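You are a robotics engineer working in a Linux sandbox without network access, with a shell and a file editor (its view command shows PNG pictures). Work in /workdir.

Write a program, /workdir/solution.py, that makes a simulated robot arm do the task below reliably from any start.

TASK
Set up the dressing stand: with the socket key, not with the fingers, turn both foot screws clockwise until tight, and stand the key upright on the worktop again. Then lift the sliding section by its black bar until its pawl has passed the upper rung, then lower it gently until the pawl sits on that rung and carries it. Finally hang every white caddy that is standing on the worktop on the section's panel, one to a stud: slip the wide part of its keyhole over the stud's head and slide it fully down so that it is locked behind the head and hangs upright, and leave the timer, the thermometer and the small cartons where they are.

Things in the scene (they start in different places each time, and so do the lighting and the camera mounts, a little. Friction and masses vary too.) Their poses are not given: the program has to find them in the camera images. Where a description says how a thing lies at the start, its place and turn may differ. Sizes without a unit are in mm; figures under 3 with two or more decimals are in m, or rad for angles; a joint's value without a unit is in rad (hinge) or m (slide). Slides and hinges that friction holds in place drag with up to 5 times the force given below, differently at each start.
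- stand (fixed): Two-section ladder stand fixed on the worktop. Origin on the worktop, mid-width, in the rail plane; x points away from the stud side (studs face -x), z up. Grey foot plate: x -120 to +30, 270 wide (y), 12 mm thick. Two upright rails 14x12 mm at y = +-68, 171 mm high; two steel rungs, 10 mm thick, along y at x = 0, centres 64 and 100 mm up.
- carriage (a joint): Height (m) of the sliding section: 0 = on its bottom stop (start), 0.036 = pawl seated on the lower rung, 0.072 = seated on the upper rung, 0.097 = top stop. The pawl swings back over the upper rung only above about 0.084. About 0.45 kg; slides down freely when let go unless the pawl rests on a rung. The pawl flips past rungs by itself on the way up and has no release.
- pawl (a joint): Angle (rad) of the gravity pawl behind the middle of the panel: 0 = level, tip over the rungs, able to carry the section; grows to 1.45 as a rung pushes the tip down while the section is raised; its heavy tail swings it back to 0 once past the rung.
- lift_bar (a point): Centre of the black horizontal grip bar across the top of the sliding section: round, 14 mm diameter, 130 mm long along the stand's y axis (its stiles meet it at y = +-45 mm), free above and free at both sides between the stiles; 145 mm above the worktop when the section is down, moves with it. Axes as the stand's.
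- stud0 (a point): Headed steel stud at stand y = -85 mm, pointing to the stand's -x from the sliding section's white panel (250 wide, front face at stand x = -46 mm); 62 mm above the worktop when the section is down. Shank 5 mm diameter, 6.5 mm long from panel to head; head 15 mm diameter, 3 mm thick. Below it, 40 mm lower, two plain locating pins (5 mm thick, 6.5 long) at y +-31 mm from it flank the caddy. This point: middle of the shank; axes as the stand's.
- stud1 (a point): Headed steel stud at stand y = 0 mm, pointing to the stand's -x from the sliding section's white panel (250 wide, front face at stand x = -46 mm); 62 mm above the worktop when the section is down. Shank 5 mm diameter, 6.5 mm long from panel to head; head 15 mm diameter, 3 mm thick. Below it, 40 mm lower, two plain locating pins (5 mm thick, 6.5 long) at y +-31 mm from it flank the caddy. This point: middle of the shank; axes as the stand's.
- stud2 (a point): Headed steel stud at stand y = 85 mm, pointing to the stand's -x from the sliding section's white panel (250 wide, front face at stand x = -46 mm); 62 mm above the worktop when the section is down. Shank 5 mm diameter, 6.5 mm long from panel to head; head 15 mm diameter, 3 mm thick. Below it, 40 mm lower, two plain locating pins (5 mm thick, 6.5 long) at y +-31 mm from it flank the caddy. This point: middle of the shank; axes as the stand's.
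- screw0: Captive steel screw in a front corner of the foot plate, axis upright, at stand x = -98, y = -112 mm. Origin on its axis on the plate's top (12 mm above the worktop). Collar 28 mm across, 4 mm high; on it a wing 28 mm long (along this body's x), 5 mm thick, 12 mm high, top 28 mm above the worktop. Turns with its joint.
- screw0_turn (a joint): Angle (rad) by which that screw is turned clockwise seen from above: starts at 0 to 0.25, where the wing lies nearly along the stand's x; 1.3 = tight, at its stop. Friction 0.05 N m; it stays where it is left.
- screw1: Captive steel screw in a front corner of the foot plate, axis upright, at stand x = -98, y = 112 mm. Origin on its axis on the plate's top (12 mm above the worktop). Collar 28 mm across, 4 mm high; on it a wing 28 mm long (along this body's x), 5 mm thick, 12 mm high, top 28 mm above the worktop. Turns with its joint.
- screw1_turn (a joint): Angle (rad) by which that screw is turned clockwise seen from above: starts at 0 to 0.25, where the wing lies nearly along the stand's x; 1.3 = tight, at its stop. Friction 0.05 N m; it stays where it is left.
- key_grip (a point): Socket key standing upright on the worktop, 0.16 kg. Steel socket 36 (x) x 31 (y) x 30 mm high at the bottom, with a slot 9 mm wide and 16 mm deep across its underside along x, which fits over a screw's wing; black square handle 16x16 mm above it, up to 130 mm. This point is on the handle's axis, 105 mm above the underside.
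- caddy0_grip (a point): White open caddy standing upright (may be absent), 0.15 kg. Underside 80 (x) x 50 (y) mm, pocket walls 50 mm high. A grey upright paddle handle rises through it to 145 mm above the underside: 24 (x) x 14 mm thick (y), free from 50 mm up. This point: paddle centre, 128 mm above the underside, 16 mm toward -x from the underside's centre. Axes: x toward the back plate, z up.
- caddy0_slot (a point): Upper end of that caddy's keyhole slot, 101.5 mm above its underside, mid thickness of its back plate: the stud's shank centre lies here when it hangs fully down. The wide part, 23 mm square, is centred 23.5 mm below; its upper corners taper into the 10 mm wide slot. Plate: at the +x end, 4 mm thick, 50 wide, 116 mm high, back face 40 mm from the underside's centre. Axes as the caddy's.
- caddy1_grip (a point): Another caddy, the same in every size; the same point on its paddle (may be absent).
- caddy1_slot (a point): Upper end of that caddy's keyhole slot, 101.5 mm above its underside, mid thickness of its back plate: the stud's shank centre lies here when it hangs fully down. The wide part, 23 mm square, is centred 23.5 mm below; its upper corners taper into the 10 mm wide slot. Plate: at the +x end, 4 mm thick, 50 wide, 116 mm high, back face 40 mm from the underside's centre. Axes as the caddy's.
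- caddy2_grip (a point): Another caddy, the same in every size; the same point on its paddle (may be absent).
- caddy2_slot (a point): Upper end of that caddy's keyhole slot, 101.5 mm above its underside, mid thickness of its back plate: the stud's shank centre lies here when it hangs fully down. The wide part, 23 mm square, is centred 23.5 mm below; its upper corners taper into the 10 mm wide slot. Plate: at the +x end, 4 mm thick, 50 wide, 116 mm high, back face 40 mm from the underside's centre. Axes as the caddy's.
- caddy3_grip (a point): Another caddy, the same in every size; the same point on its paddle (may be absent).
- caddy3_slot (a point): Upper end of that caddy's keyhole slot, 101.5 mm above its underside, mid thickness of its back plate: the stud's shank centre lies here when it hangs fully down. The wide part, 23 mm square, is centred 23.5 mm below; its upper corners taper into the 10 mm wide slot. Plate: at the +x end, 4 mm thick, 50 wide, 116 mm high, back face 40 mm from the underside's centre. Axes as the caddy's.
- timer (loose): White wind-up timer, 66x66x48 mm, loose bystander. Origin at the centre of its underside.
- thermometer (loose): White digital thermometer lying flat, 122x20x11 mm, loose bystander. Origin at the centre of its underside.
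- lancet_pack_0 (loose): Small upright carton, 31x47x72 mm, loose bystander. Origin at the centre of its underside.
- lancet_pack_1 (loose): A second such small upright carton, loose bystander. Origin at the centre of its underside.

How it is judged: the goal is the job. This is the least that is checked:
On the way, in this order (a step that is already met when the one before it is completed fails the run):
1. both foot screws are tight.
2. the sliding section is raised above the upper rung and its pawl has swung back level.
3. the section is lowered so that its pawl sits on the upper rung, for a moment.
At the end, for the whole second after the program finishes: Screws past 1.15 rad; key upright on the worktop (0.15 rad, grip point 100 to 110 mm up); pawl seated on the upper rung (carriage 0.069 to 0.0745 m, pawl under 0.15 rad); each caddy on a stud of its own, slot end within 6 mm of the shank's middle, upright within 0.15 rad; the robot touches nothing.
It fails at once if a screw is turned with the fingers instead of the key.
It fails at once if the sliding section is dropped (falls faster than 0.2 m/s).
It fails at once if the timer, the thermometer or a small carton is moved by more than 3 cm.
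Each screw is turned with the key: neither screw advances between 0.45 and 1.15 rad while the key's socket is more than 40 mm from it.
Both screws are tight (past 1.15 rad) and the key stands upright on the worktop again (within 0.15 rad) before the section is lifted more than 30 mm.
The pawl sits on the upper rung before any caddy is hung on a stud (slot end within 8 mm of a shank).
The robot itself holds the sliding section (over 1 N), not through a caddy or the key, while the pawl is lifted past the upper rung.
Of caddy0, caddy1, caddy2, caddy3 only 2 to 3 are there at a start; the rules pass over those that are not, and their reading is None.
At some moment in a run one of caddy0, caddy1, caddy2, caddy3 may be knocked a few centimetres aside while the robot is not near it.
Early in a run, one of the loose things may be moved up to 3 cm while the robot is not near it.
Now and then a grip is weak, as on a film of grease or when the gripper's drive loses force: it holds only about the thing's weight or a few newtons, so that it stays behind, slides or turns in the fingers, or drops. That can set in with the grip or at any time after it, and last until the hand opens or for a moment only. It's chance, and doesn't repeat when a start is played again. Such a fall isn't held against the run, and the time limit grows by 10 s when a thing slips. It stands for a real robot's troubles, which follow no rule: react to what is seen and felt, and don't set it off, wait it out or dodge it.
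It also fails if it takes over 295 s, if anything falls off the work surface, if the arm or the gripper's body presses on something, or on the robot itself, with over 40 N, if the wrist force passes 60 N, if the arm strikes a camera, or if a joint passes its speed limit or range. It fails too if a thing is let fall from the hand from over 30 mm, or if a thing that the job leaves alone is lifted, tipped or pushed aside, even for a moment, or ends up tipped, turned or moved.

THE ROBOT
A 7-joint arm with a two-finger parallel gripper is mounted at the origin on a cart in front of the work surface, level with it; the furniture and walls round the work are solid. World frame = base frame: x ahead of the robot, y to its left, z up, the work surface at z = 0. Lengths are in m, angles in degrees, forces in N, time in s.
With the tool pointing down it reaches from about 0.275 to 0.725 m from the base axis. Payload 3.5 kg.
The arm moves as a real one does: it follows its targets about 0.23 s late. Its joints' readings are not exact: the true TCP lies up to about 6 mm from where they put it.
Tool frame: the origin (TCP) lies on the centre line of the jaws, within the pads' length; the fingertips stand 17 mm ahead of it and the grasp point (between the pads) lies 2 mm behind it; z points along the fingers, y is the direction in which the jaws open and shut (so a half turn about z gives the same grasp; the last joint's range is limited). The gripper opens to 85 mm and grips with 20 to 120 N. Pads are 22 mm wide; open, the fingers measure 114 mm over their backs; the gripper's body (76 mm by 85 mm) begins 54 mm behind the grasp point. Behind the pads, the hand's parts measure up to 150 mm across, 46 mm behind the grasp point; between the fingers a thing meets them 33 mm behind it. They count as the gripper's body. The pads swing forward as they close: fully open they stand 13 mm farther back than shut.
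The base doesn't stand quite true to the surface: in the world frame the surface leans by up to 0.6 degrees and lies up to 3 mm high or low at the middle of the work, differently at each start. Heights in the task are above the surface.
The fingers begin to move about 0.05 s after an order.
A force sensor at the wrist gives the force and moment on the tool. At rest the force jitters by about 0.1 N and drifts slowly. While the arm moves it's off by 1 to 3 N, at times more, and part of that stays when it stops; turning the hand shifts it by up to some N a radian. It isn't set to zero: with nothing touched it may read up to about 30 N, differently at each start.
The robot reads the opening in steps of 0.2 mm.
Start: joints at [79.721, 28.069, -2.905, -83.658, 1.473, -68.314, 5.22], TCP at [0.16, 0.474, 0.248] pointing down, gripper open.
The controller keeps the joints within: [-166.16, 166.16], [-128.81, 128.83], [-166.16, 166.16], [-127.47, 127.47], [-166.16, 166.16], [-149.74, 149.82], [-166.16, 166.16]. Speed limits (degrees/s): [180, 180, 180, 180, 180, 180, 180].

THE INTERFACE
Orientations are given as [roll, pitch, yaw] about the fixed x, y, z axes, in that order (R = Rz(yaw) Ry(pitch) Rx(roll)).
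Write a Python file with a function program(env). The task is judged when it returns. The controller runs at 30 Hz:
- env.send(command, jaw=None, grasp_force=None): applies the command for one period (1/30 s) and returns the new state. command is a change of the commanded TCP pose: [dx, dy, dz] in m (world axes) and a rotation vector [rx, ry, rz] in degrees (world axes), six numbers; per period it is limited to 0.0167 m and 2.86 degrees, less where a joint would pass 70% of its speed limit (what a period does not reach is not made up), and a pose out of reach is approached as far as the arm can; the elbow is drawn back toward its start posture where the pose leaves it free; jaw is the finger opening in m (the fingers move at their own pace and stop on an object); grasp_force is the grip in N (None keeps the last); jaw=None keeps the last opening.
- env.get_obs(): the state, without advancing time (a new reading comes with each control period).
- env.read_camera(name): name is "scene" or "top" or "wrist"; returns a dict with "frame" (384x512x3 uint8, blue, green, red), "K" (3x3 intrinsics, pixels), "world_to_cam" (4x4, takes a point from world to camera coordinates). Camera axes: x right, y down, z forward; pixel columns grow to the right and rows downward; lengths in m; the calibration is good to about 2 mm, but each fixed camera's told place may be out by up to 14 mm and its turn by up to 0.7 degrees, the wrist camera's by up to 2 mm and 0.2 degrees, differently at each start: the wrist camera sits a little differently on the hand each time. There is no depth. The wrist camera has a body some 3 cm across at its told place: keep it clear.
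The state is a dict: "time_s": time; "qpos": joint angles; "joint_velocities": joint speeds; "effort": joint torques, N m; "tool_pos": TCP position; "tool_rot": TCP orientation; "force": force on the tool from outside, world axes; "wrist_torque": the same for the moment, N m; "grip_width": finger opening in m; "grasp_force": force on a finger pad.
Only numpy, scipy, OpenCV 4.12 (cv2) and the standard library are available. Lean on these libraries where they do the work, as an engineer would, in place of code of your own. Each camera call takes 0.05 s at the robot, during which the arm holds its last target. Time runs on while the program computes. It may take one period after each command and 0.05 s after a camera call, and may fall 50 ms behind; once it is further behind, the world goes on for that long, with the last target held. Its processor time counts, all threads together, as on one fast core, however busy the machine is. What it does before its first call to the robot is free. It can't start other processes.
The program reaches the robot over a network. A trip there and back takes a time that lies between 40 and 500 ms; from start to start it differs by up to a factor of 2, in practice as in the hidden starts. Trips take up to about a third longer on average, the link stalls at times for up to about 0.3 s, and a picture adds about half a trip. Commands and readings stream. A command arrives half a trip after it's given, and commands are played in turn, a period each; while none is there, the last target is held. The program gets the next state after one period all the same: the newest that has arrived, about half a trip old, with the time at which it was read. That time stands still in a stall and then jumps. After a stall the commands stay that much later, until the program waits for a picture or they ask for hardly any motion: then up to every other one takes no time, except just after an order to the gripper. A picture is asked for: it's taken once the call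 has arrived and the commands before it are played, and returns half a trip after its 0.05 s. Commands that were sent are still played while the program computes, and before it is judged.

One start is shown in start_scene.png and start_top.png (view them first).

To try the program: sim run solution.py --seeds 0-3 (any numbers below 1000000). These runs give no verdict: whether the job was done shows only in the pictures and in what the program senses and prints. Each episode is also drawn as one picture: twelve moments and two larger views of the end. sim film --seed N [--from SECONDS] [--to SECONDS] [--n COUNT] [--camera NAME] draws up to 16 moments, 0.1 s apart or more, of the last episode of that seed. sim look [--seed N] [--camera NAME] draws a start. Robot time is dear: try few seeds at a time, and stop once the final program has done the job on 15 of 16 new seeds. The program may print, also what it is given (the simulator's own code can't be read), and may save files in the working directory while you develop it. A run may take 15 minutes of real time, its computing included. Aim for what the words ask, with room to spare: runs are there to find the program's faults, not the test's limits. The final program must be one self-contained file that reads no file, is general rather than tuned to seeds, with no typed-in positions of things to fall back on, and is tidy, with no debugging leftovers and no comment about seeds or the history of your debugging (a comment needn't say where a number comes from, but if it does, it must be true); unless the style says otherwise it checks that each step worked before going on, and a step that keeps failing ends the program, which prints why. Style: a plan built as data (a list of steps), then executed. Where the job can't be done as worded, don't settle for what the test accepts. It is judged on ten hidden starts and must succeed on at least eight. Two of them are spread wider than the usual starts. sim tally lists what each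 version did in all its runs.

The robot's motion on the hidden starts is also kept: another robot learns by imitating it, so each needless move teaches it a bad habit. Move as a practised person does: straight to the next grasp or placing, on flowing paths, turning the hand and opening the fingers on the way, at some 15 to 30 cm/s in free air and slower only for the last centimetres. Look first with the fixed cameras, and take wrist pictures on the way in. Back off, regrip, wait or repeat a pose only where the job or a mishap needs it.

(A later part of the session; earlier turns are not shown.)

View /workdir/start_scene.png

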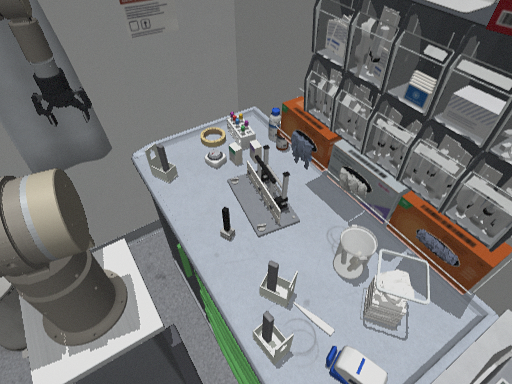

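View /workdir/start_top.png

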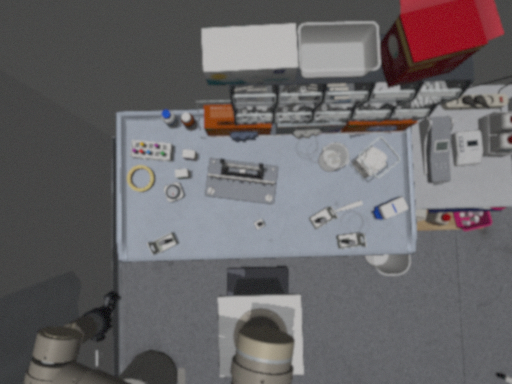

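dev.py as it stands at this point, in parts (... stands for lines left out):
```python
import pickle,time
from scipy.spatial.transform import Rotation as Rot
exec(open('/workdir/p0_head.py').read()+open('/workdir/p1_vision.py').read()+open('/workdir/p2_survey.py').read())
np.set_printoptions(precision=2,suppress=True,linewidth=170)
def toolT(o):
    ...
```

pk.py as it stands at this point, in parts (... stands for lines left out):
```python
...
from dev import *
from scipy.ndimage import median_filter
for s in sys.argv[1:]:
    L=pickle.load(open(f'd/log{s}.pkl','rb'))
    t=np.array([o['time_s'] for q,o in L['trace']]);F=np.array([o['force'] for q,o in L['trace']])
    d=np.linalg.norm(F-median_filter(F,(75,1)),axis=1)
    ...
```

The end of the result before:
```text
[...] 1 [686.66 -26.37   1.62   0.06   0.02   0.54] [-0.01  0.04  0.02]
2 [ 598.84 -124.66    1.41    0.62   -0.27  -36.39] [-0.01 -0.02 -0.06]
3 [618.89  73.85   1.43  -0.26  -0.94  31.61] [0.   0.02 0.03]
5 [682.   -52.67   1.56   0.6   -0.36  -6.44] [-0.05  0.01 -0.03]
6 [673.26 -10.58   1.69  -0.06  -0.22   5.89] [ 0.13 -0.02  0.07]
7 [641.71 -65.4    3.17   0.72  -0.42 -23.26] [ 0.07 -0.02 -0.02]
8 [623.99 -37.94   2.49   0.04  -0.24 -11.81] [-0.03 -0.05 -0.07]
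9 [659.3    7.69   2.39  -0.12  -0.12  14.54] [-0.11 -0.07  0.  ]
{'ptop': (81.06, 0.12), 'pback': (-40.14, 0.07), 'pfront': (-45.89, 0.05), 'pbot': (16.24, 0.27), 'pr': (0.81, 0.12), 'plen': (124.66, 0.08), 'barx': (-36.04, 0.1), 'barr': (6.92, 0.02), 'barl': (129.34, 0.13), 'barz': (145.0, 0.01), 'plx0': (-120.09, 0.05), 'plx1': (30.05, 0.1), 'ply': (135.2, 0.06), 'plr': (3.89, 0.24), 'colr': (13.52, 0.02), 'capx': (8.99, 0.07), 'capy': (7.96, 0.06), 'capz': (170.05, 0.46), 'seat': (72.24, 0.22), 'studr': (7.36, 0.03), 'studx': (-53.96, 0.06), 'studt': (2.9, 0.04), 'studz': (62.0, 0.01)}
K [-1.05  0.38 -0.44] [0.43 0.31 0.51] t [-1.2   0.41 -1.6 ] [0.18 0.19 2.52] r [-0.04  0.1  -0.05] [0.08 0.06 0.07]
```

```bash
cd /workdir; python3 - <<'E'
s=open('p1_vision.py').read()
s=s.replace("s.box((-46, -40.5), (-125, 125), (14 + height, 82 + height), radius=1)","s.box((-45.9, -40.1), (-124.7, 124.7), (16 + height, 81 + height), radius=0.8)")
s=s.replace("1, 7, 130, dark","1, 6.9, 129.4, dark").replace("0, 7.5, 3, outline","0, 7.4, 2.9, outline")
s=s.replace("s.box((-120, 30), (-135, 135), (0, 12), radius=2.4","s.box((-120.1, 30), (-135.2, 135.2), (0, 12), radius=3.9").replace("2, 14, 4, weight","2, 13.5, 4, weight").replace("(167, 171)","(166, 170)")
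s=s.replace("13.2, -3.9, -37.1","11, -1.6, -35.4").replace("43.5 * side, 48.55 * side","44.3 * side, 49.45 * side").replace("42 * side, tip","42.7 * side, tip")
open('p1_vision.py','w').write(s)
E
cat > bk.py <<'E'
from dev import *
from scipy.spatial import cKDTree
np.set_printoptions(precision=2,suppress=True,linewidth=200)
MT=np.eye(4);MT[:3,:3]=Rot.from_euler('xyz',[-16.0537,-.0344,89.98],degrees=True).as_matrix();MT[:3,3]=[.07192,-.01728,-.12745];MT=np.diag([1,-1,-1,1.])@MT
def P6(*x):
    T=pose(np.array(x[:3])/1000);T[:3,:3]=Rot.from_euler('xyz',x[3:],degrees=True).as_matrix();return T
ST={0:P6(659.99,105.29,5.87,.43,-.47,9.55),1:P6(686.66,-26.37,1.62,.06,.02,.54),2:P6(598.84,-124.66,1.41,.62,-.27,-36.39),3:P6(618.89,73.85,1.43,-.26,-.94,31.61),5:P6(682,-52.67,1.56,.6,-.36,-6.44),6:P6(673.26,-10.58,1.69,-.06,-.22,5.89),7:P6(641.71,-65.4,3.17,.72,-.42,-23.26),8:P6(623.99,-37.94,2.49,.04,-.24,-11.81),9:P6(659.3,7.69,2.39,-.12,-.12,14.54)}
def onplane(s,T):
    l=np.linalg.inv(ST[s])@T;return ST[s]@pose([*l[:2,3],0],yaw_of(l))
def mask(v,hand,w):
    half=w/2;tip=-0.017+0.013*(half/0.0425)**2
    for side in (-1,1):
        v.hide([[(-0.013,side*(half+.0003),tip),(0.013,side*(half+0.016),tip+0.045)],[(-0.02,side*(half+.0015),tip+0.04),(0.016,side*0.07,tip+0.06)]],hand)
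    v.clear[356:]=0
data=[]
for s in ST:
    L=pickle.load(open(f'd/log{s}.pkl','rb'));best={}
    for j,name,cam,T0,(T,q),clear in L['fits']:
        if name=='key' and q>best.get(j,[0])[0]: best[j]=(q,cam,T)
    Tg=None
    for j,(q,cam,T) in best.items():
        if j>5: break
        n,c,k,o=L['pics'][j];v=View(c);hand=v.camera@np.linalg.inv(MT);v.camera=hand@pose([-.0012,.00046,-.0015])@np.linalg.inv(hand)@cam
        mask(v,hand,o['grip_width']);T=hand@pose([-.0012,.00046,-.0015])@np.linalg.inv(hand)@T
        if j==3:
            Tg=onplane(s,T);data.append([s,j,v,Tg,c['frame'],hand])
            og=[o2 for q2,o2 in L['trace'] if o2['grasp_force']>10][1];HG=toolT(og)@np.diag([1,-1,-1,1.]);IH=np.linalg.inv(HG)@Tg
        elif not(s==3 and j==5):
            I=IH.copy();I[:2,3]=(np.linalg.inv(hand)@T)[:2,3];data.append([s,j,v,hand@I,c['frame'],hand])
def build(G):
    s=Shape(2);h=G['h']
    s.box((-h,h),(-h,h),(26,G['top']),radius=G['hr'],dark=True,weight=.6)
    s.box((-G['sx'],G['sx']),(-G['sy'],G['sy']),(G['sb'],G['st']),radius=G['sr'])
    for side in (-1,1):
        z=G['st']+.3
        s.edge((G['j']*side,-4,z),(G['j']*side,4,z),(side,0,0),-UP,dark=True,weight=2)
        s.edge((-4,G['j']*side,z),(4,G['j']*side,z),(0,side,0),-UP,dark=True,weight=2)
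        s.box((-G['cx'],G['cx']),(G['ci']*side,G['co']*side),(0,G['ct']),outline=True,radius=G['sr'])
    return s.done()
def calibrate(build,G0,data,zsd=.0007):
  keys=list(G0);ng=len(keys);X=np.zeros(ng);Ts=[d[3] for d in data];sp=np.array([.003,.003,zsd,.003,.003,.03])
  for it in range(5):
    G={k:G0[k]+X[i] for i,k in enumerate(keys)};S=build(G);dS=[]
    for k in keys:
        for e in (1e-3,-1e-3):
            b=build({**G,k:G[k]+e})
            if len(b.points)==len(S.points): break
        dS.append(((b.points-S.points)/e,(b.radius-S.radius)/e))
    H=np.eye(ng)/1.;g=-X/1.;tot=0
    for m,(s,j,v,T,f,hand) in enumerate(data):
        Tf,q=v.fit(S,Ts[m],sp,expected=T,widths=(3,2,1.2,.8,.7));Ts[m]=Tf
        v.fit(S,Tf,[1e-7]*6,widths=(1.2 if it<2 else .7,));J,miss,w,p,uv,n=v.last;tot+=q
        eye=apply(np.linalg.inv(Tf),v.camera[:3,3]);ray=eye-S.points
        f1,f2=(ray*S.face1).sum(1)>0,(ray*S.face2).sum(1)>0;mid=unit(S.face1+S.face2);ac=unit(np.cross(S.tangents,ray));ac*=np.sign((ac*mid).sum(1)+1e-12)[:,None]
        bul=np.where((f1!=f2)[:,None],ac,mid);idx=cKDTree(S.points+S.radius[:,None]*bul).query(p)[1]
        A=np.c_[np.array([(J[:,:3]*(dp[idx]+dr[idx,None]*bul[idx])).sum(1) for dp,dr in dS]).T,J]
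        back=np.linalg.inv(Tf)@T;pr=np.r_[back[:3,3],Rot.from_matrix(back[:3,:3]).as_rotvec()]
        HH=(A.T*w)@A;gg=(A.T*w)@miss;HH[ng:,ng:]+=np.diag(1/sp**2);gg[ng:]+=pr/sp**2
        B=HH[:ng,ng:]@np.linalg.inv(HH[ng:,ng:]);H+=HH[:ng,:ng]-B@HH[ng:,:ng];g+=gg[:ng]-B@gg[ng:]
    X+=np.linalg.solve(H,g);print(tot/len(data),{k:round(float(G0[k]+X[i]),2) for i,k in enumerate(keys)})
  return build({k:G0[k]+X[i] for i,k in enumerate(keys)}),Ts
if __name__=='__main__':
  S,Ts=calibrate(build,dict(h=8,top=130,hr=3.9,sx=18,sy=15,sb=16,st=30,sr=.3,j=8,cx=18,ci=4.5,co=15.5,ct=16),data)
  ims=[]
  for (s,j,v,T,f,hand),Tf in zip(data,Ts):
    e=[]
    for SS in (KEY[1],S):
      for dz in (-.004,.004):
        ray=unit(Tf[:3,3]+.04*UP-v.camera[:3,3]);T2,q=v.fit(SS,pose(ray*dz)@Tf,[.005,.005,.005,.004,.004,.03]);e+=[(T2[2,3]-T[2,3])*1000]
    print(s,j,np.array(e),show(np.linalg.inv(hand)@Tf) if j>3 else '', round(q,2))
    if j==5: ims.append(draw(v,f,[(S,Tf)],4,.5)[620:1480,950:1450])
  tile(ims,4)
E
python3 bk.py
```

View /workdir/m.png

```text
0.720840449230168 {'h': 7.91, 'top': 130.35, 'hr': 3.43, 'sx': 18.0, 'sy': 15.13, 'sb': 16.79, 'st': 29.84, 'sr': 0.44, 'j': 7.55, 'cx': 18.0, 'ci': 4.52, 'co': 15.46, 'ct': 16.07}
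0.7745506314282063 {'h': 7.88, 'top': 130.51, 'hr': 3.29, 'sx': 17.96, 'sy': 15.22, 'sb': 17.91, 'st': 29.88, 'sr': 0.33, 'j': 7.34, 'cx': 17.97, 'ci': 4.55, 'co': 15.33, 'ct': 16.01}
0.8052125295173658 {'h': 7.87, 'top': 130.51, 'hr': 3.29, 'sx': 17.96, 'sy': 15.3, 'sb': 18.25, 'st': 29.72, 'sr': 0.36, 'j': 7.3, 'cx': 17.99, 'ci': 4.57, 'co': 15.31, 'ct': 16.02}
0.8072103782864407 {'h': 7.87, 'top': 130.52, 'hr': 3.27, 'sx': 17.94, 'sy': 15.33, 'sb': 18.46, 'st': 29.66, 'sr': 0.28, 'j': 7.27, 'cx': 17.98, 'ci': 4.58, 'co': 15.28, 'ct': 16.02}
0.8083270556432139 {'h': 7.87, 'top': 130.52, 'hr': 3.27, 'sx': 17.92, 'sy': 15.33, 'sb': 18.55, 'st': 29.67, 'sr': 0.21, 'j': 7.25, 'cx': 17.97, 'ci': 4.59, 'co': 15.26, 'ct': 16.03}
0 3 [ 1.03 -0.3  -0.15 -1.12]  0.65
0 4 [0.62 0.38 0.42 0.19] [  -1.22    0.5  -103.57   -0.6    -0.08   90.  ] 0.63
0 5 [-2.03 -2.93 -0.13 -0.33] [  -1.28    0.46 -103.78   -0.62   -0.07   89.53] 0.68
1 3 [ 0.92 -0.42  0.61 -0.44]  0.76
1 4 [2.17 0.72 0.65 0.41] [  -0.65    0.57 -104.72   -0.05   -0.11   89.83] 0.82
1 5 [0.49 0.25 0.43 0.23] [  -0.56    0.51 -104.8    -0.07   -0.08   90.05] 0.83
2 3 [ 0.91 -0.58  0.47 -0.67]  0.9
2 4 [ 1.97  0.61  0.17 -0.14] [  -0.73    0.73 -103.11   -0.62    0.13   90.02] 0.85
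2 5 [-1.96 -2.53  0.01 -0.21] [  -0.71    0.76 -103.14   -0.64    0.13   90.02] 0.84
3 3 [-0.33 -1.66 -0.58 -1.47]  0.67
3 4 [0.55 0.19 0.24 0.03] [  -1.69   -0.22 -107.86   -0.73    0.47   90.29] 0.79
5 3 [ 0.63 -0.55 -0.04 -1.19]  0.77
5 4 [1.43 1.23 3.13 0.45] [  -0.82    0.66 -108.11   -0.46    0.49 -179.93] 0.93
5 5 [1.38 1.11 3.74 0.46] [  -0.81    0.65 -108.13   -0.47    0.49 -179.63] 0.91
6 3 [2.57 1.4  2.34 1.24]  0.91
6 4 [4.99 3.55 3.48 3.18] [  -1.8     0.54 -108.06   -0.11    0.16   90.01] 0.91
6 5 [3.03 3.56 3.78 3.58] [  -1.56    0.45 -107.92   -0.05    0.13   90.41] 0.91
7 3 [ 0.08 -1.14  0.06 -1.12]  0.82
7 4 [-0.12 -0.55 -0.26 -0.44] [  -1.29    0.26 -106.03   -0.81   -0.03   90.09] 0.83
7 5 [-0.3  -2.64 -0.57 -0.76] [  -1.17    0.24 -106.12   -0.85   -0.02   90.04] 0.79
8 3 [ 1.43 -7.21  0.16 -2.06]  0.76
8 4 [1.06 0.89 1.05 0.86] [  -0.57    0.44 -100.56   -0.31   -0.04   90.34] 0.9
8 5 [2.13 0.75 0.68 0.45] [  -0.43    0.53 -100.67   -0.35   -0.04   90.08] 0.81
9 3 [ 0.61 -1.12 -0.78 -2.07]  0.83
9 4 [ 0.9  -0.35 -0.62 -0.88] [  -2.06   -0.48 -105.86    0.26   -0.04 -179.6 ] 0.81
9 5 [ 0.82  0.46 -0.69 -0.96] [  -2.18   -0.54 -105.95    0.29   -0.06 -179.59] 0.83
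```

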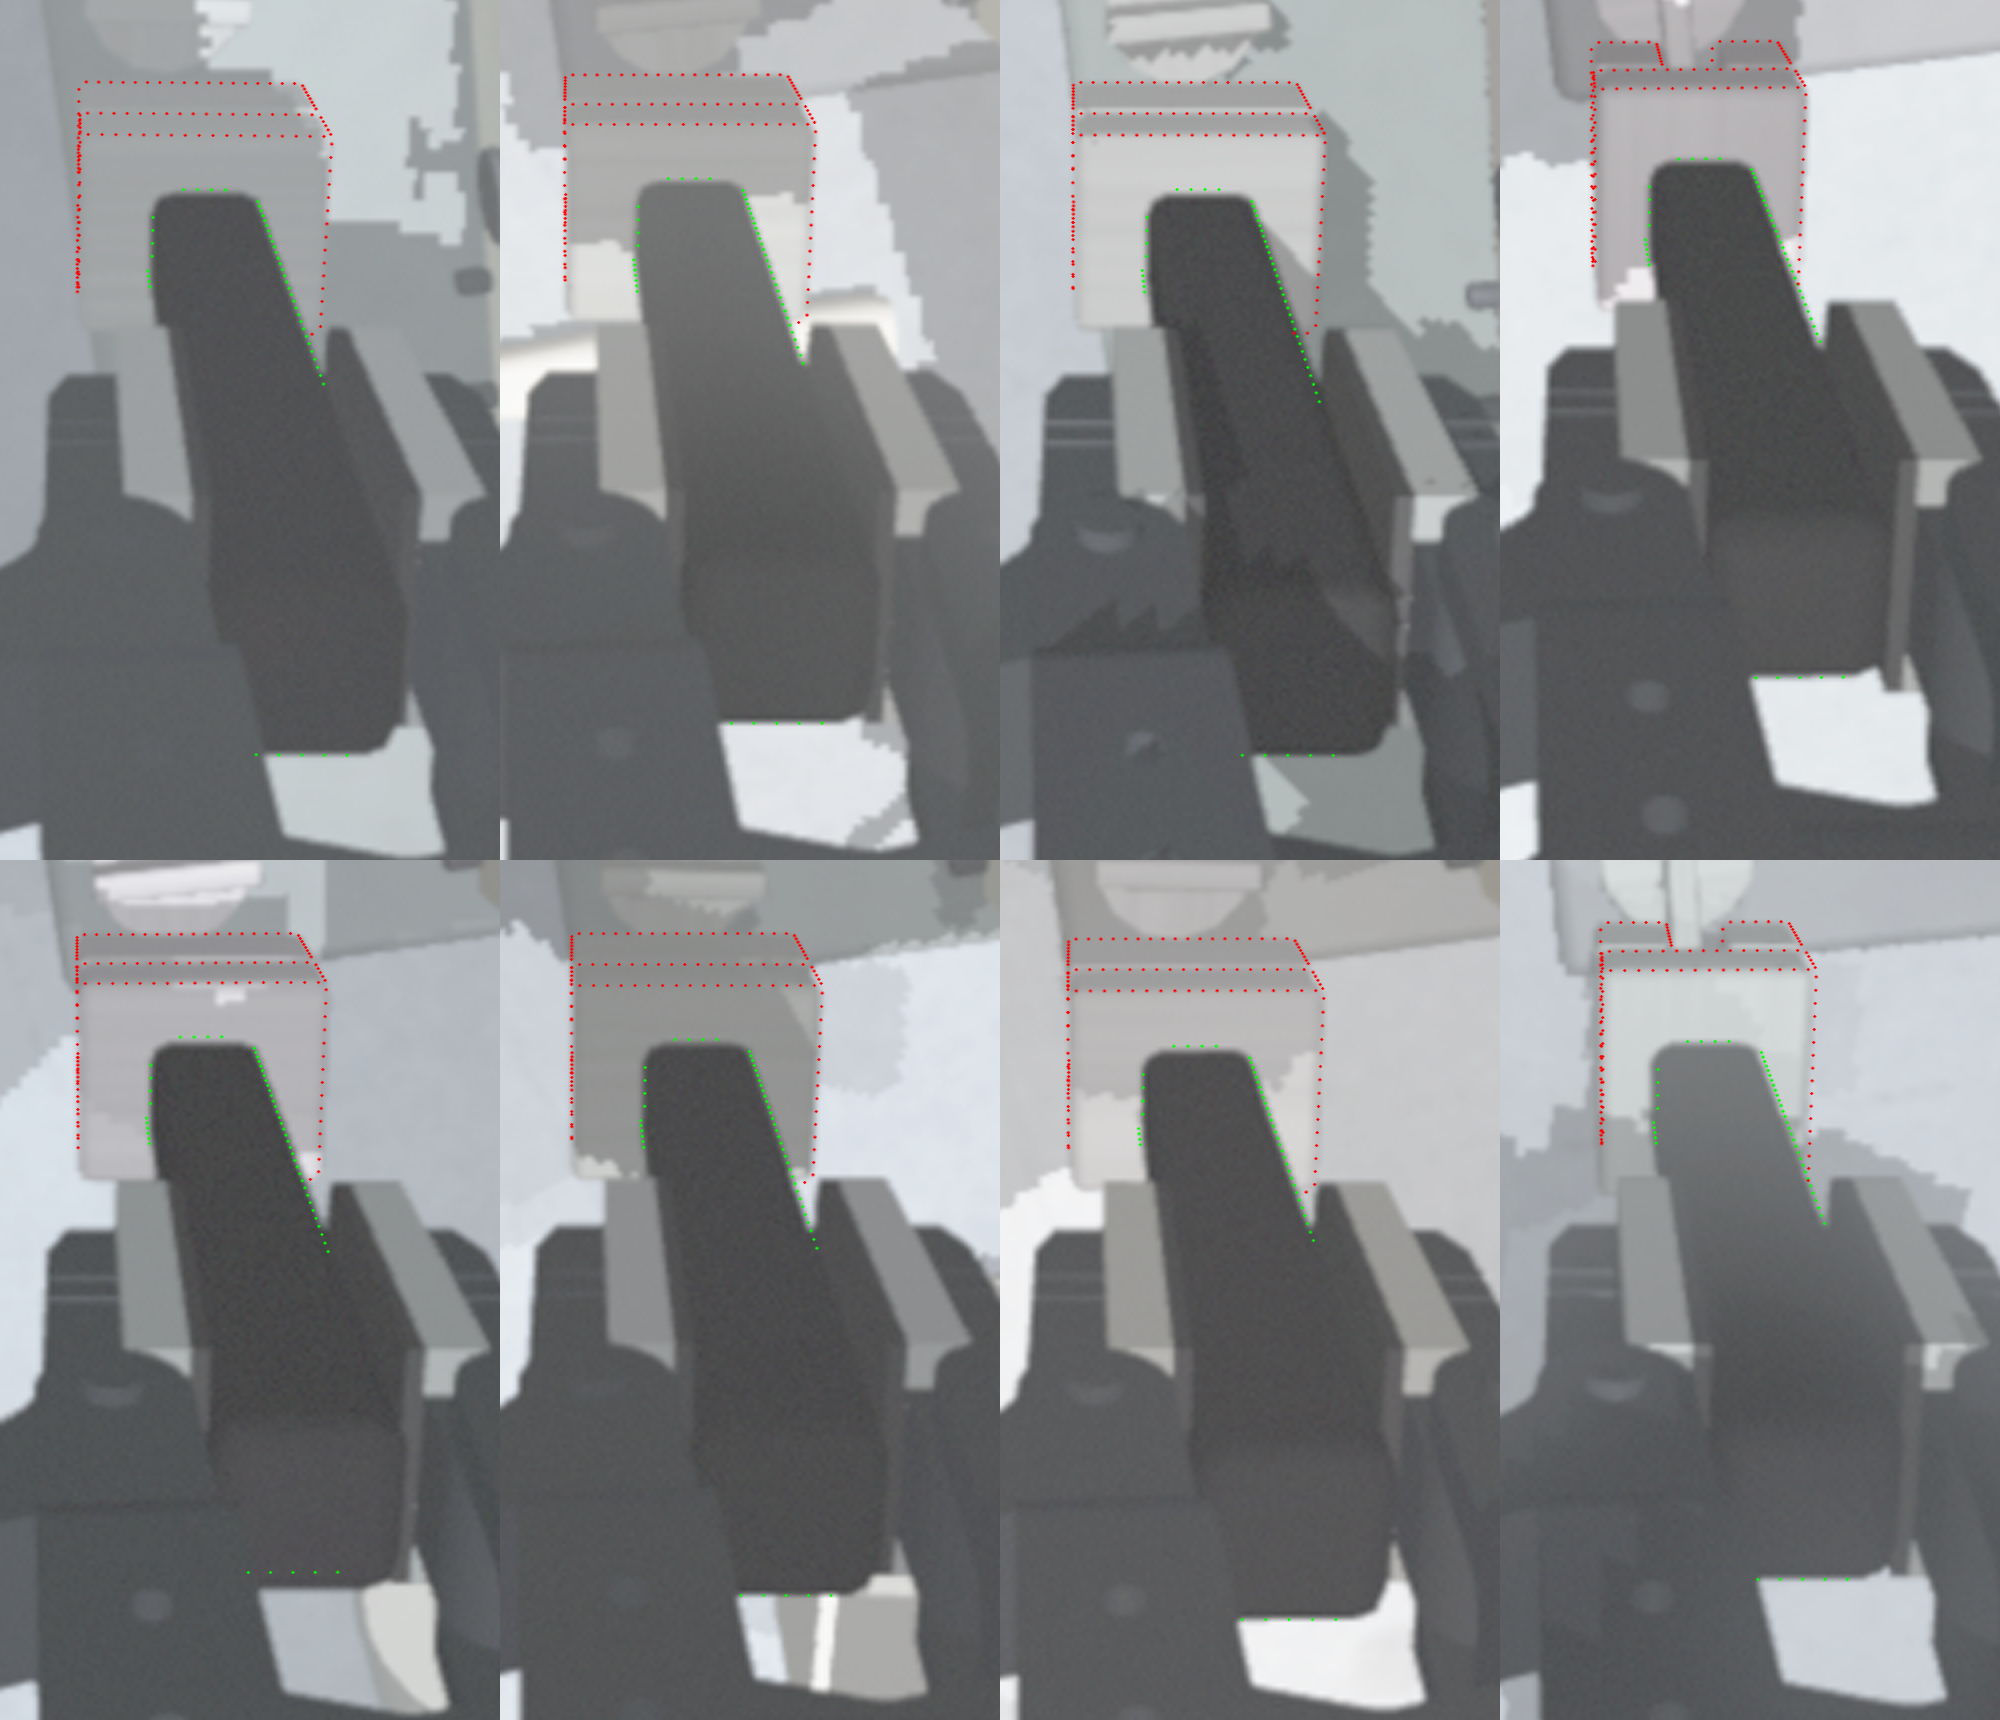

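```bash
cd /workdir; python3 - <<'E'
s=open('p1_vision.py').read()
a=s.index("def key_shape"); b=s.index("def caddy_shape")
s=s[:a]+'''def key_shape(spacing):
    s = Shape(spacing)
    s.box((-7.9, 7.9), (-7.9, 7.9), (26, 130.4), radius=3.3, dark=True, weight=0.6, level_weight=2.5)
    s.box((-18, 18), (-15.3, 15.3), (18, 29.7), radius=0.2)
    for side in (-1, 1):
        s.edge((7.2 * side, -4, 30), (7.2 * side, 4, 30), (side, 0, 0), -UP, dark=True, weight=2)
        s.edge((-4, 7.2 * side, 30), (4, 7.2 * side, 30), (0, side, 0), -UP, dark=True, weight=2)
        s.box((-18, 18), (4.6 * side, 15.3 * side), (0, 16), radius=0.2, outline=True)
    return s.done()


'''+s[b:]
s=s.replace("(0, 145), radius=3.3, dark=True)","(0, 145), radius=3.3, dark=True, level_weight=2)")
s=s.replace("""    def box(self, x, y, z, radius=0.0, solid=True, axes=(0, 1, 2), **style):""","""    def box(self, x, y, z, radius=0.0, solid=True, weight=1.0, level_weight=None, **style):""")
s=s.replace("        for k in axes:\n","        for k in range(3):\n")
s=s.replace("                self.edge(a, a + eye[k] * (hi - lo), si * eye[i], sj * eye[j], radius, **style)","""                self.edge(a, a + eye[k] * (hi - lo), si * eye[i], sj * eye[j], radius,
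                          weight=level_weight if level_weight and k < 2 else weight, **style)""")
open('p1_vision.py','w').write(s)

s=open('p3_robot.py').read()
a=s.index("            view.hide([[(-0.013"); b=s.index("        return view, hand")
s=s[:a]+'''            finger = [(-0.013, side * (half + 0.0003), tip), (0.013, side * (half + 0.016), tip + 0.045)]
            knuckle = [(-0.02, side * (half + 0.0015), tip + 0.04), (0.016, side * 0.07, tip + 0.06)]
            view.hide([finger, knuckle], hand)
        view.clear[358:] = 0   # the gripper's body
'''+s[b:]
s=s.replace("def press(self, path, direction, rest, force, linger=0.45, careful=True):","def press(self, path, direction, rest, force, linger=0.45):").replace("linger, careful)\n        if met","linger, careful=True)\n        if met")
open('p3_robot.py','w').write(s)

s=open('p4_task.py').read()
def rep(a,b):
    global s
    assert s.count(a)==1,(s.count(a),a)
    s=s.replace(a,b)
def between(a,b,new):
    global s
    i=s.index(a);j=s.index(b,i);s=s[:i]+new+s[j:]
between("    def update_stand(","    def wing_angle",'''    def fit_stand(self, view, section):
        """The stand's pose in a picture, if its section is at this height, and the share of edges found."""
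        coarse, fine = STAND[section]
        if view.usable(view.edges(coarse, self.stand)[1]).sum() < 20:
            return self.stand, 0.0
        if self.stand_looks == 0:
            T, _ = view.search(coarse, self.stand, np.arange(-3, 3.1, 1.5) * DEG, grid(0.03, 0.003), 2)
            heights, spread = (-0.005, 0, 0.005), [0.01, 0.01, 0.004, 0.008, 0.008, 0.03]
        elif self.stand_looks == 1:
            T, heights, spread = self.stand, (-0.003, 0, 0.003), [0.01, 0.01, 0.002, 0.004, 0.004, 0.02]
        else:
            T, heights, spread = self.stand, (0,), [0.005, 0.005, 0.0008, 0.002, 0.002, 0.01]
        starts = [T] + [view.search(coarse, T, [0], grid(0.007, 0.001) + z * UP, 1)[0] for z in heights]
        fits = [view.fit(fine, start, spread, expected=T) for start in starts]
        note('stand', sh(max(fits, key=lambda fit: fit[1])[0]), [f[1] for f in fits], [f[0][2, 3] * 1000 for f in fits])
        return max(fits, key=lambda fit: fit[1])

    def update_stand(self, view, sections=None):
        """Measure the stand anew, and if need be the height of its section. Returns whether that worked."""
        T, support, section = max(((*self.fit_stand(view, h), h) for h in sections or [self.section]),
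                                  key=lambda fit: fit[1])
        if support < 0.45:
            return False
        if self.stand_looks == 0:   # the fixed cameras are out by about as much everywhere
            correction = pose(T[:3, 3] - self.stand[:3, 3])
            for thing in self.caddies + ([] if self.arm.holding else [self.key]):
                thing.T = correction @ thing.T
            for fixed in self.first_views.values():
                fixed.camera = correction @ fixed.camera
        self.stand, self.section = T, section
        self.stand_looks += 1
        return True

''')
rep("self.stand_is_rough = True","self.stand_looks = 0   # how often the wrist camera has measured it")
rep("        if self.stand_is_rough:\n            self.update_stand(view)","        if self.stand_looks == 0:\n            self.update_stand(view)")
between("    def measure_load(","    # ---- moving",'''    def measure_load(self, view, hand, thing):
        """Measure how a thing sits in the fingers. Returns how far it has slipped (inf if unseen)."""
        coarse, fine = thing.shapes
        along_pads, along_jaws = np.abs(self.in_hand[:2, :3])   # in the thing's own axes
        spread = np.r_[0.003 * along_pads + 0.001 * along_jaws + 0.002 * UP, 0.004 + 0.012 * along_jaws]

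        def slides(reach, step):
            xs, zs = np.arange(-reach, reach + 0.1, step), np.arange(-36, 9, 1.5 * step)
            return np.array([(x, 0, z) for x in xs for z in zs]) * MM @ hand[:3, :3].T

        def swung(angle):
            return hand @ to_matrix([0, 0, 0, 0, 0, angle]) @ self.in_hand

        starts = [swung(0), view.search(fine, swung(0), [0], slides(6, 0.75), 1)[0]]
        fits = [view.fit(fine, T, spread) for T in starts]
        if max(support for _, support in fits) < 0.8:
            found = [view.search(coarse, swung(angle), [0], slides(9, 1.5), 1) for angle in np.arange(-24, 25, 2) * DEG]
            fits += [view.fit(fine, T, 2 * spread) for T, _ in sorted(found, key=lambda f: -f[1])[:2]]
        scores = [view.score(fine, T) for T, _ in fits]
        scores[0] += 0.015
        T, support = fits[np.argmax(scores)]
        found = np.linalg.inv(hand) @ T
        note('load', sh(found), scores, [f[1] for f in fits], 'was', sh(self.in_hand))
        if support < 0.4:
            return np.inf
        slip = np.linalg.norm(found[:3, 3] - self.in_hand[:3, 3])
        self.in_hand = found
        return slip

''')
rep("Key.sure_support, Caddy.sure_support = 0.55, 0.7\n\n\n","")
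rep("""        arm = self.arm
        arm.set_jaw(OPENING)
        place = apply(thing.T, thing.grip)
""","""        arm = self.arm
        place = apply(thing.T, thing.grip)
        roomy = all(gap(place, outline) > 0.085 for outline, _, _ in self.obstacles(thing))
        arm.set_jaw(thing.opening if roomy else OPENING)
""")
rep("    look_from = 0.195        # TCP height\n","    look_from = 0.19         # TCP height\n    opening = 0.085\n")
rep("    look_from = 0.21\n","    look_from = 0.205\n    opening = OPENING\n")
between("        path = arm.path().to(np.r_[goal[:2], arm.q[2], goal[3:]]).to(goal, 0.18","        if not arm.close(thing",'''        arm.follow(arm.path().to(np.r_[goal[:2], arm.q[2], goal[3:]]).to(goal, 0.18, overlap=0.4))
        view, _ = arm.look()
        T, support = view.fit(thing.shapes[FINE], T, UPRIGHT)
        note('preclose', sh(T), support, (T[:3, 3] - thing.place) * 1000, arm.lag())
        if support < 0.4 or distance(T[:3, 3], thing.place) > 0.004:
            thing.T, _ = self.find_standing(view, thing)
            if distance(apply(thing.T, thing.grip), goal) > 0.004:
                raise StepFailed(f"the {thing.name} has moved")
        arm.settle(0.006)
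''')
rep("        if slip > 0.006 or arm.lost_grip():","        if slip > 0.007 or arm.lost_grip():")
between("    def tighten(","    def stand_key",'''    def tighten(self, screw):
        arm, key = self.arm, self.key
        if not arm.holding:
            self.take(key)
        if screw in self.tight:
            return
        slot_along_pads = abs(self.in_hand[0, 0]) > 0.7

        def socket(height, angle):
            """The hand pose with the socket `height` above the worktop, over a wing at `angle`."""
            T = self.stand @ pose(np.r_[SCREWS[screw][:2], height], -angle)
            wanted = yaw_of(T) + (0 if slot_along_pads else np.pi / 2)
            choices = [self.hand_for(T @ pose(yaw=half_turn), wanted) for half_turn in (0, np.pi)]
            return min(choices, key=lambda q: abs(q[3] - wanted))

        def beside():
            """Short of the screw, so that the camera sees its wing past the socket."""
            q = socket(key.carry_height, self.wings[screw])
            return shifted(q, -0.024 * to_matrix(q)[:3, 0])

        angle = self.wing_angle(self.line_up(key, beside), screw)
        if angle is not None and angle > TIGHT - 0.05:
            self.tight.add(screw)
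            return
        angle = self.wings[screw] = self.wings[screw] if angle is None else angle

        depth = 0.02
        path = arm.path().to(socket(0.0315, angle)).to(socket(0.0255, angle), 0.011, overlap=0.05)
        if arm.press(path.to(socket(depth, angle), 0.025, overlap=0.15), -UP, arm.felt(4), 5, linger=0.2):
            depth = arm.reading()[2] - socket(0, angle)[2] + 0.002
            note('in socket', depth)
            if depth > 0.026:
                arm.move(socket(key.carry_height, angle))
                raise StepFailed("the socket did not go over the wing")

        stopped, reached = self.turn_to_stop(lambda a: socket(depth, a), angle)
        self.wings[screw] = np.clip(reached - SOCKET_PLAY, angle, TIGHT)
        slack = reached - SOCKET_PLAY / 2
        arm.move(socket(depth, slack))
        if abs(arm.width() - key.thickness) > 0.003:
            key.T = self.stand @ pose(SCREWS[screw] + 0.004 * UP, -self.wings[screw])
            arm.open()
            raise StepFailed("the key turned in the fingers")
        if stopped and abs(reached - TIGHT - SOCKET_PLAY) < 0.07:
            self.tight.add(screw)
        self.lift_out(key, socket(0.045, slack))
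        if screw not in self.tight:
            raise StepFailed("the screw's stop was not felt")

    def turn_to_stop(self, socket, angle):
        """Turn the key clockwise until the screw stops it. Returns whether it did, and the key's angle."""
        arm = self.arm
        zero, history = socket(0)[3], []

        def at_stop():
            turned, torque = zero - arm.reading()[3], arm.felt()[5]
            history.append((turned, torque))
            rise = torque - min(t for a, t in history if a > turned - 5 * DEG)   # the sensor drifts as the hand turns
            pried = arm.width() - self.key.thickness
            return (rise > 0.17 or pried > 0.0003) if turned > TIGHT + 0.05 else (rise > 0.8 or pried > 0.003)

        arm.set_jaw(0.0, FIRM_GRIP)
        path = arm.path().to(socket(max(angle, TIGHT + 0.08)), turn_rate=65 * DEG)
        path.to(socket(TIGHT + SOCKET_PLAY + 6 * DEG), turn_rate=14 * DEG, overlap=0.25)
        stopped = arm.follow(path, at_stop, linger=0.4, careful=True)
        note('turned', stopped, history[-1][0], np.array(history)[-12::2, 1] - history[0][1], arm.width())
        return stopped, history[-1][0]

''')
rep("        self.hung = []  ","        self.tight = set()        # names of the screws that are tight\n        self.hung = []  ")
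rep("""        self.section = round(self.section_height(view, np.array([0, 0.036, SEATED])) / MM)
        if not self.update_stand(view):""","""        if not self.update_stand(view, list(STAND) if self.section else None):""")
between("        if arm.press(arm.path().to(bar(self.section","        arm.settle(0.005)\n        free","        arm.move(bar(self.section * MM - 0.001), 0.18)\n")
rep("""        for _ in range(2):
            jammed = arm.press(arm.path().to(bar(PAST_RUNG + slid), 0.11), UP, free, 25, linger=0, careful=False)
""","""        for speed in (0.11, 0.012):
            jammed = arm.press(arm.path().to(bar(PAST_RUNG + slid), speed), UP, free, 18, linger=0)
""")
open('p4_task.py','w').write(s)
E
sed -i "s/|\\\\\] in |/|\\\\] in |preclose|/" summ.py; bash go.sh 4-6,10-12;  python3 summ.py 4 5 6 10 11 12; python3 pk.py 4 5 6 10 11 12; grep -h -A0 "\] stand \|\] load" d/out5.txt d/out6.txt | cut -c1-170
```

```text
seed 4: ran (64.57 s, 1.33 s of it while the program computed)  {'wrist_N': 24.3, 'joint_speed': 0.44}
   [4.6] preclose [498.7 -50.2   4.1  -0.1   0.1 117.3] 0.221 [-1.669  0.336 -1.503] 0.006
   failed: the key has moved
   [6.7] preclose [491.3 -34.5   6.7   0.    0.1 117.5] 0.919 [-0.235  0.025 -0.3  ] 0.006
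   [13.3] turned 1.0 1.487 [0.088 0.098 0.097 0.099 0.106 0.202] 0.015
   [19.8] turned 1.0 1.497 [0.181 0.183 0.198 0.192 0.2   0.35 ] 0.015
   [22.6] touch 1.0 [410.7  28.1   6.6  -0.1  -0.  105.6] [410.4  28.4   5.5  -0.   -0.  105.7]
   [29.3] seated 1.0 0.072 [ 3.516  1.871  3.152  0.331 -0.66  -0.008]
   [33.8] preclose [ 371.8 -248.     6.     0.4   -0.3 -105.1] 0.908 [-0.427 -0.338  1.317] 0.006
   [34.8] load [  10.5    0.  -121.    -0.1    2.3    0.1] [0.795 0.759] [0.885 0.887] was [  16.   -0. -120.    0.    0.   -0.]
   [40.4] down 1.0 [-0.862  0.439  5.814  0.145 -0.071  0.045] [-0.788 -0.384 -2.351]
   [40.6] hung [-3. -1. -4.] 0.605
   [44.2] preclose [468.7 338.5   4.9   0.3   0.1 -53.5] 0.882 [-0.319 -0.153  0.307] 0.005
   [50.4] down 1.0 [-1.363  0.277  5.358  0.082 -0.017  0.015] [-0.735 -0.348 -2.426]
   [50.6] hung [-4. -1. -2.] 0.466
   [54.9] preclose [ 419.8  436.9    4.9   -0.2   -0.2 -167.8] 0.915 [-0.141 -0.727  1.131] 0.005
   [62.0] down 1.0 [-1.392  0.271  5.974  0.099 -0.003  0.018] [-1.073 -0.418 -2.594]
   [62.1] hung [-3. -1. -4.] 0.617
   Done.
seed 5: ran (49.08 s, 1.4 s of it while the program computed)  {'wrist_N': 15.97, 'joint_speed': 0.54}
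   [4.4] preclose [511.3  25.6   3.5  -0.5   0.1 179.5] 0.905 [-0.339 -0.096 -0.726] 0.007
   [10.4] turned 1.0 1.477 [-0.975 -0.993 -1.006 -1.011 -1.02  -0.962] 0.015
   [16.5] turned 1.0 1.478 [-0.784 -0.807 -0.81  -0.83  -0.84  -0.745] 0.015
   [19.0] touch 1.0 [494.  -32.7   2.7  -0.5  -0.1  93.7] [493.9 -32.2   0.6  -0.4  -0.1  93.8]
   [25.3] seated 1.0 0.072 [ 1.6   -2.218  4.455 -0.366 -0.386 -0.004]
   [29.9] preclose [440.4 316.3   3.4  -0.5  -0.7 118.2] 0.912 [-0.657  0.491  3.414] 0.006
   [30.9] load [  16.9   -0.3 -117.2   -0.1   -0.7    0. ] [0.762 0.76 ] [0.909 0.919] was [  16.    0. -120.    0.    0.    0.]
   [36.1] down 1.0 [-1.405  0.8    6.783  0.062  0.051 -0.01 ] [-0.738 -0.215 -1.079]
   [36.3] hung [-3.  0. -2.] 0.558
   [40.0] preclose [ 351.5 -381.2   -2.1   -0.3   -0.4   78.7] 0.926 [-0.328  0.068  1.057] 0.005
   [45.8] down 1.0 [-0.631  0.058  4.93   0.058 -0.016 -0.003] [-0.896 -0.249 -1.224]
   [45.9] hung [-3. -1. -4.] 0.601
   Done.
seed 6: ran (56.76 s, 1.62 s of it while the program computed)  {'wrist_N': 14.36, 'joint_speed': 0.47}
   [4.5] preclose [496.4 -26.7   5.2  -0.   -0.3 138.9] 0.909 [-0.613  0.069  0.567] 0.007
   [7.0] load [   0.9    0.5 -107.6   -0.     0.1   90. ] [0.632 0.714] [0.79 0.91] was [   0.5    0.4 -102.     0.1    0.    90. ]
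   [11.2] turned 1.0 1.484 [-0.859 -0.873 -0.895 -0.901 -0.916 -0.813] 0.015
   [17.5] turned 1.0 1.476 [-0.898 -0.917 -0.956 -0.955 -0.917 -0.82 ] 0.015
   [20.4] touch 1.0 [483.  -28.6   5.7  -0.1   0.1 106.3] [482.9 -28.8   4.7   0.    0.1 106.4]
   [26.8] seated 1.0 0.072 [ 3.547  0.352  3.307  0.039 -0.683  0.011]
   [26.9] track 0.065 0.458 [ 505.5  189.6    1.4    0.     0.  -140. ] [ 515.5  244.6    1.4    0.     0.  -140. ] 0.0
   [31.4] preclose [ 519.3  248.1    4.5   -0.1    0.1 -142.1] 0.911 [-0.334 -0.215  0.275] 0.006
   [37.8] down 1.0 [-1.253 -0.685  5.254 -0.038 -0.07   0.004] [-0.713 -0.284 -1.556]
   [38.0] hung [-3. -1. -4.] 0.638
   [42.2] preclose [ 490.6 -312.3    3.7    0.3   -0.1 -178.4] 0.91 [-0.298  0.112  0.334] 0.009
   [43.1] load [  -3.2    0.1 -123.5   -0.1    8.3    0.2] [0.457 0.505 0.754 0.761] [0.515 0.559 0.88  0.879] was [  16.    0. -120.    0.    0.    0.]
   [44.5] touch 1.0 [ 493.9 -311.9    8.    -0.     1.1 -178.3] [ 491.2 -312.     4.3    0.     0.  -178.3]
   failed: the caddy slipped in the fingers
   [46.6] preclose [ 495.3 -312.4    3.9    0.3   -0.1 -178.4] 0.893 [-0.242 -0.174  0.166] 0.006
   [53.6] down 1.0 [-0.779  0.719  5.468  0.095 -0.033  0.02 ] [-0.826 -0.342 -2.427]
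   [53.7] hung [-3. -1. -4.] 0.571
   Done.
seed 10: ran (53.84 s, 1.62 s of it while the program computed)  {'wrist_N': 18.14, 'joint_speed': 0.54}
   [4.6] preclose [499.   52.6   4.8  -0.1  -0.3 122.4] 0.83 [-0.373 -0.259  0.112] 0.006
   [11.0] turned 1.0 1.481 [-1.177 -1.194 -1.227 -1.232 -1.263 -1.17 ] 0.015
   [17.4] turned 1.0 1.496 [-1.172 -1.181 -1.203 -1.221 -1.237 -1.081] 0.015
   [20.4] touch 1.0 [440.5  25.4   4.6   0.3  -0.4  75.8] [440.7  25.    4.4   0.3  -0.3  76. ]
   [27.4] seated 1.0 0.072 [ 3.334 -1.127  2.268 -0.182 -0.641  0.006]
   [27.6] track 0.051 0.527 [ 404.6 -178.7    2.4    0.     0.    48. ] [ 449.6 -183.7    2.4    0.     0.    48. ] 0.0
   [30.3] preclose [ 451.  -188.5    2.8    0.2   -0.2   47.5] 0.899 [-0.302 -0.195  0.978] 0.005
   [36.5] down 1.0 [-1.373  0.177  4.955  0.005  0.044 -0.009] [-0.809 -0.033 -1.057]
   [36.7] hung [-4. -1. -6.] 0.554
   [40.1] preclose [454.  303.5   4.8   0.6  -0.3  28.5] 0.895 [-0.257 -0.204  0.68 ] 0.005
   [41.2] load [   7.5    0.2 -121.2   -0.1    3.9    0.1] [0.558 0.547 0.742 0.708] [0.637 0.623 0.895 0.829] was [  16.   -0. -120.    0.    0.   -0.]
   [42.7] touch 1.0 [454.  302.7   6.9   0.    0.   28.4] [454.2 302.6   5.    0.    0.   28.5]
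   failed: the caddy slipped in the fingers
   [44.5] preclose [454.2 302.9   4.8   0.6  -0.4  28.5] 0.872 [-0.172 -0.185  0.35 ] 0.005
   [50.3] down 1.0 [-1.607  1.179  5.533  0.071  0.035 -0.018] [-0.696  0.04  -2.355]
   [50.5] hung [-2.  0.  0.] 0.606
   Done.
seed 11: ran (34.08 s, 0.97 s of it while the program computed)  {'wrist_N': 22.51, 'joint_speed': 0.47}
   [4.8] preclose [ 415.5 -132.5   -1.2   -0.3   -0.3    6.8] 0.854 [-1.218  1.104 -3.601] 0.006
   [5.8] load [  -1.2   -0.6 -108.6   -0.2   -1.2    0.1] [0.599 0.626 0.653 0.616] [0.744 0.777 0.783 0.767] was [   0.    0. -103.    0.    0.    0.]
   [11.0] turned 1.0 1.493 [-0.011 -0.004 -0.011 -0.014 -0.016  0.092] 0.015
   [17.4] turned 1.0 1.475 [-0.161 -0.163 -0.162 -0.179 -0.188 -0.09 ] 0.015
   [20.5] touch 1.0 [386.8 127.7  -1.9   0.4  -0.1 -90.9] [386.9 127.9  -1.1   0.3  -0.2 -90.9]
   [27.1] seated 1.0 0.072 [ 2.331  1.412  4.352  0.382 -0.384  0.004]
   [27.2] track 0.103 0.482 [ 522.6 -168.6    2.     0.     0.    92. ] [ 572.6 -163.6    2.     0.     0.    92. ] 0.0
   [31.5] preclose [ 571.2 -157.4   -1.3   -0.7    0.1   87.3] 0.895 [-0.362  0.054  1.582] 0.005
   Stopped: there is no clear way to carry the caddy.
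seed 12: ran (66.8 s, 1.22 s of it while the program computed)  {'wrist_N': 23.31, 'joint_speed': 0.37}
   [4.3] preclose [ 453.1  127.4    3.7    0.3    0.3 -148. ] 0.892 [-0.175 -0.209  0.44 ] 0.005
   [11.2] turned 1.0 1.487 [0.393 0.373 0.364 0.363 0.36  0.471] 0.015
   [17.8] turned 1.0 1.483 [0.443 0.436 0.433 0.413 0.396 0.451] 0.015
   [21.1] touch 1.0 [389.   58.9   1.6  -0.8   0.1  66.9] [389.1  59.1   2.   -0.8   0.1  66.9]
   [27.8] seated 1.0 0.071 [ 2.718  1.353  3.657  0.2   -0.527  0.022]
   [28.0] track 0.197 0.319 [382.4 229.1   0.1   0.    0.   88. ] [337.4 264.1   0.1   0.    0.  100. ] 0.0
   [28.0] track 0.063 0.547 [ 415.5  372.1    0.1    0.     0.  -154. ] [ 490.5  387.1    0.1    0.     0.  -154. ] 0.0
   [32.5] preclose [380.2 241.    0.6  -0.5  -0.1  90. ] 0.922 [ 0.038 -0.189  1.56 ] 0.002
   [39.1] down 1.0 [-1.302  0.521  5.553 -0.022  0.046 -0.001] [-0.774  0.176 -1.894]
   [39.4] hung [-2.  0. -8.] 0.372
   [42.7] preclose [ 472.4 -185.4    3.4    0.1   -0.8  -21.2] 0.945 [ 0.553 -0.276  2.464] 0.005
   [49.5] down 1.0 [-1.349  0.792  7.253 -0.061  0.065 -0.006] [-0.633  0.115 -2.525]
   [49.6] hung [-2.  0.  0.] 0.546
   [54.7] preclose [ 487.7  392.2    0.7    0.4    0.4 -153.1] 0.934 [ 0.095 -0.311  0.384] 0.005
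   [60.1] load [   9.8   -0.  -123.2   -0.1    2.5    0. ] [0.752 0.737] [0.886 0.893] was [  14.2    0.2 -121.1   -0.     0.5    0. ]
   [63.9] down 1.0 [-0.559 -0.174  4.736 -0.08   0.035 -0.08 ] [-0.797  0.136 -3.662]
   [64.2] hung [-3. -1. -8.] 0.645
   Done.
4 [(22.7, 27), (29.4, 10), (40.5, 13), (44.9, 12), (50.5, 13), (62.1, 14)]
5 [(19.1, 17), (22.2, 11), (25.4, 12), (36.2, 16), (45.9, 12)]
6 [(20.5, 16), (38.0, 14), (47.2, 12), (53.7, 10)]
10 [(20.6, 20), (24.3, 10), (27.6, 10), (36.7, 21), (50.5, 16)]
11 [(20.6, 24), (24.0, 12), (27.2, 12)]
12 [(5.1, 11), (21.3, 26), (28.0, 12), (39.3, 22), (49.6, 16)]
        [3.3] stand [682.8 -52.6   1.    0.    0.1  -6.6] [0.822 0.816 0.822 0.822] [0.993 1.047 1.051 1.008]
--
        [5.7] load [   0.7    0.6 -103.4    0.1   -0.2 -180. ] [0.767 0.746] [0.95  0.954] was [   0.    0. -103.    0.    0.  180.]
--
        [6.7] load [   0.7    0.5 -103.3    0.2   -0.3 -179.9] [0.724 0.709] [0.925 0.925] was [   0.7    0.6 -103.4    0.1   -0.2 -180. ]
        [6.7] stand [682.1 -52.3   1.6   0.1  -0.3  -6.5] [0.887 0.889 0.889 0.889] [1.625 1.624 1.622 1.624]
--
        [11.1] load [   0.4   -0.1 -104.9    0.3    0.1 -179.8] [0.645 0.634] [0.836 0.839] was [   0.7    0.5 -103.3    0.2   -0.3 -179.9]
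--
        [12.9] load [   0.6    0.5 -103.7    0.3   -0.2 -179.8] [0.719 0.705] [0.923 0.917] was [   0.4   -0.1 -104.9    0.3    0.1 -179.8]
        [12.9] stand [682.6 -54.    2.    0.2  -0.4  -6.6] [0.919 0.919] [1.955 1.956]
--
        [17.2] load [   0.5   -0.5 -105.2    0.5    0.2 -179.8] [0.649 0.634] [0.81 0.81] was [   0.6    0.5 -103.7    0.3   -0.2 -179.8]
--
        [20.8] stand [682.2 -53.4   2.3   0.4  -0.4  -6.5] [0.9 0.9] [2.339 2.338]
--
        [30.9] load [  16.9   -0.3 -117.2   -0.1   -0.7    0. ] [0.762 0.76 ] [0.909 0.919] was [  16.    0. -120.    0.    0.    0.]
--
        [33.5] load [  17.    -0.6 -117.    -0.2   -0.7    0.1] [0.751 0.736] [0.916 0.916] was [  16.9   -0.3 -117.2   -0.1   -0.7    0. ]
        [33.5] stand [682.6 -52.5   2.4   0.4  -0.5  -6.5] [0.881 0.881] [2.358 2.358]
--
        [40.9] load [  16.9   -0.1 -120.    -0.1   -0.3    0. ] [0.749 0.746] [0.889 0.913] was [  16.   -0. -120.    0.    0.   -0.]
--
        [43.2] load [  16.9   -0.2 -120.    -0.2   -0.3   -0. ] [0.75  0.735] [0.926 0.926] was [  16.9   -0.1 -120.    -0.1   -0.3    0. ]
        [43.2] stand [682.9 -53.7   2.5   0.4  -0.5  -6.5] [0.731 0.734] [2.494 2.462]
--
        [3.4] stand [674.8 -11.1   1.4  -0.3  -0.3   5.9] [0.764 0.761 0.768 0.768] [1.4   1.342 1.426 5.365]
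--
        [5.7] load [   0.5    0.4 -102.     0.1    0.    90. ] [0.704 0.689] [0.932 0.932] was [   0.    0. -103.    0.    0.   90.]
--
        [7.0] load [   0.9    0.5 -107.6   -0.     0.1   90. ] [0.632 0.714] [0.79 0.91] was [   0.5    0.4 -102.     0.1    0.    90. ]
--
        [7.5] load [   0.9    0.5 -107.6   -0.     0.1   90.1] [0.726 0.711] [0.915 0.915] was [   0.9    0.5 -107.6   -0.     0.1   90. ]
        [7.5] stand [671.7 -10.4   4.4  -0.2  -0.    5.9] [0.782 0.782 0.787 0.863] [1.79  1.791 1.807 4.391]
--
        [11.9] load [   0.8    0.6 -107.7   -0.     0.    90. ] [0.707 0.692] [0.818 0.818] was [   0.9    0.5 -107.6   -0.     0.1   90.1]
--
        [13.8] load [   0.8    0.5 -107.8   -0.1    0.    90.1] [0.779 0.764] [0.939 0.939] was [   0.8    0.6 -107.7   -0.     0.    90. ]
        [13.8] stand [671.9  -9.    4.7  -0.1   0.    6. ] [0.834 0.825] [4.677 4.668]
--
        [18.3] load [   0.7    0.6 -108.    -0.1   -0.    90. ] [0.704 0.689 0.693 0.698] [0.791 0.791 0.783 0.825] was [   0.8    0.5 -107.8   -0.1    0.    90.1]
--
        [22.5] stand [671.6  -9.3   4.8  -0.    0.    5.9] [0.881 0.882] [4.791 4.79 ]
--
        [32.3] load [  16.3   -0.  -120.8   -0.1    0.2   -0. ] [0.776 0.756] [0.888 0.888] was [  16.    0. -120.    0.    0.    0.]
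--
        [35.3] load [  16.2   -0.2 -121.8   -0.2    0.1   -0.1] [0.733 0.72 ] [0.855 0.855] was [  16.3   -0.  -120.8   -0.1    0.2   -0. ]
        [35.3] stand [672.1  -8.5   4.4  -0.   -0.    5.9] [0.882 0.882] [4.41 4.41]
--
        [43.1] load [  -3.2    0.1 -123.5   -0.1    8.3    0.2] [0.457 0.505 0.754 0.761] [0.515 0.559 0.88  0.879] was [  16.    0. -120.    0.    0.    0.]
--
        [47.5] load [  16.3    0.1 -121.3   -0.1   -0.1    0. ] [0.793 0.779] [0.89 0.89] was [  16.    0. -120.    0.    0.    0.]
--
        [50.9] load [  15.9    0.1 -122.1   -0.1    0.1   -0. ] [0.795 0.78 ] [0.913 0.913] was [  16.3    0.1 -121.3   -0.1   -0.1    0. ]
        [50.9] stand [672.2  -9.8   4.6   0.1  -0.1   5.9] [0.725 0.724] [4.554 4.549]
```

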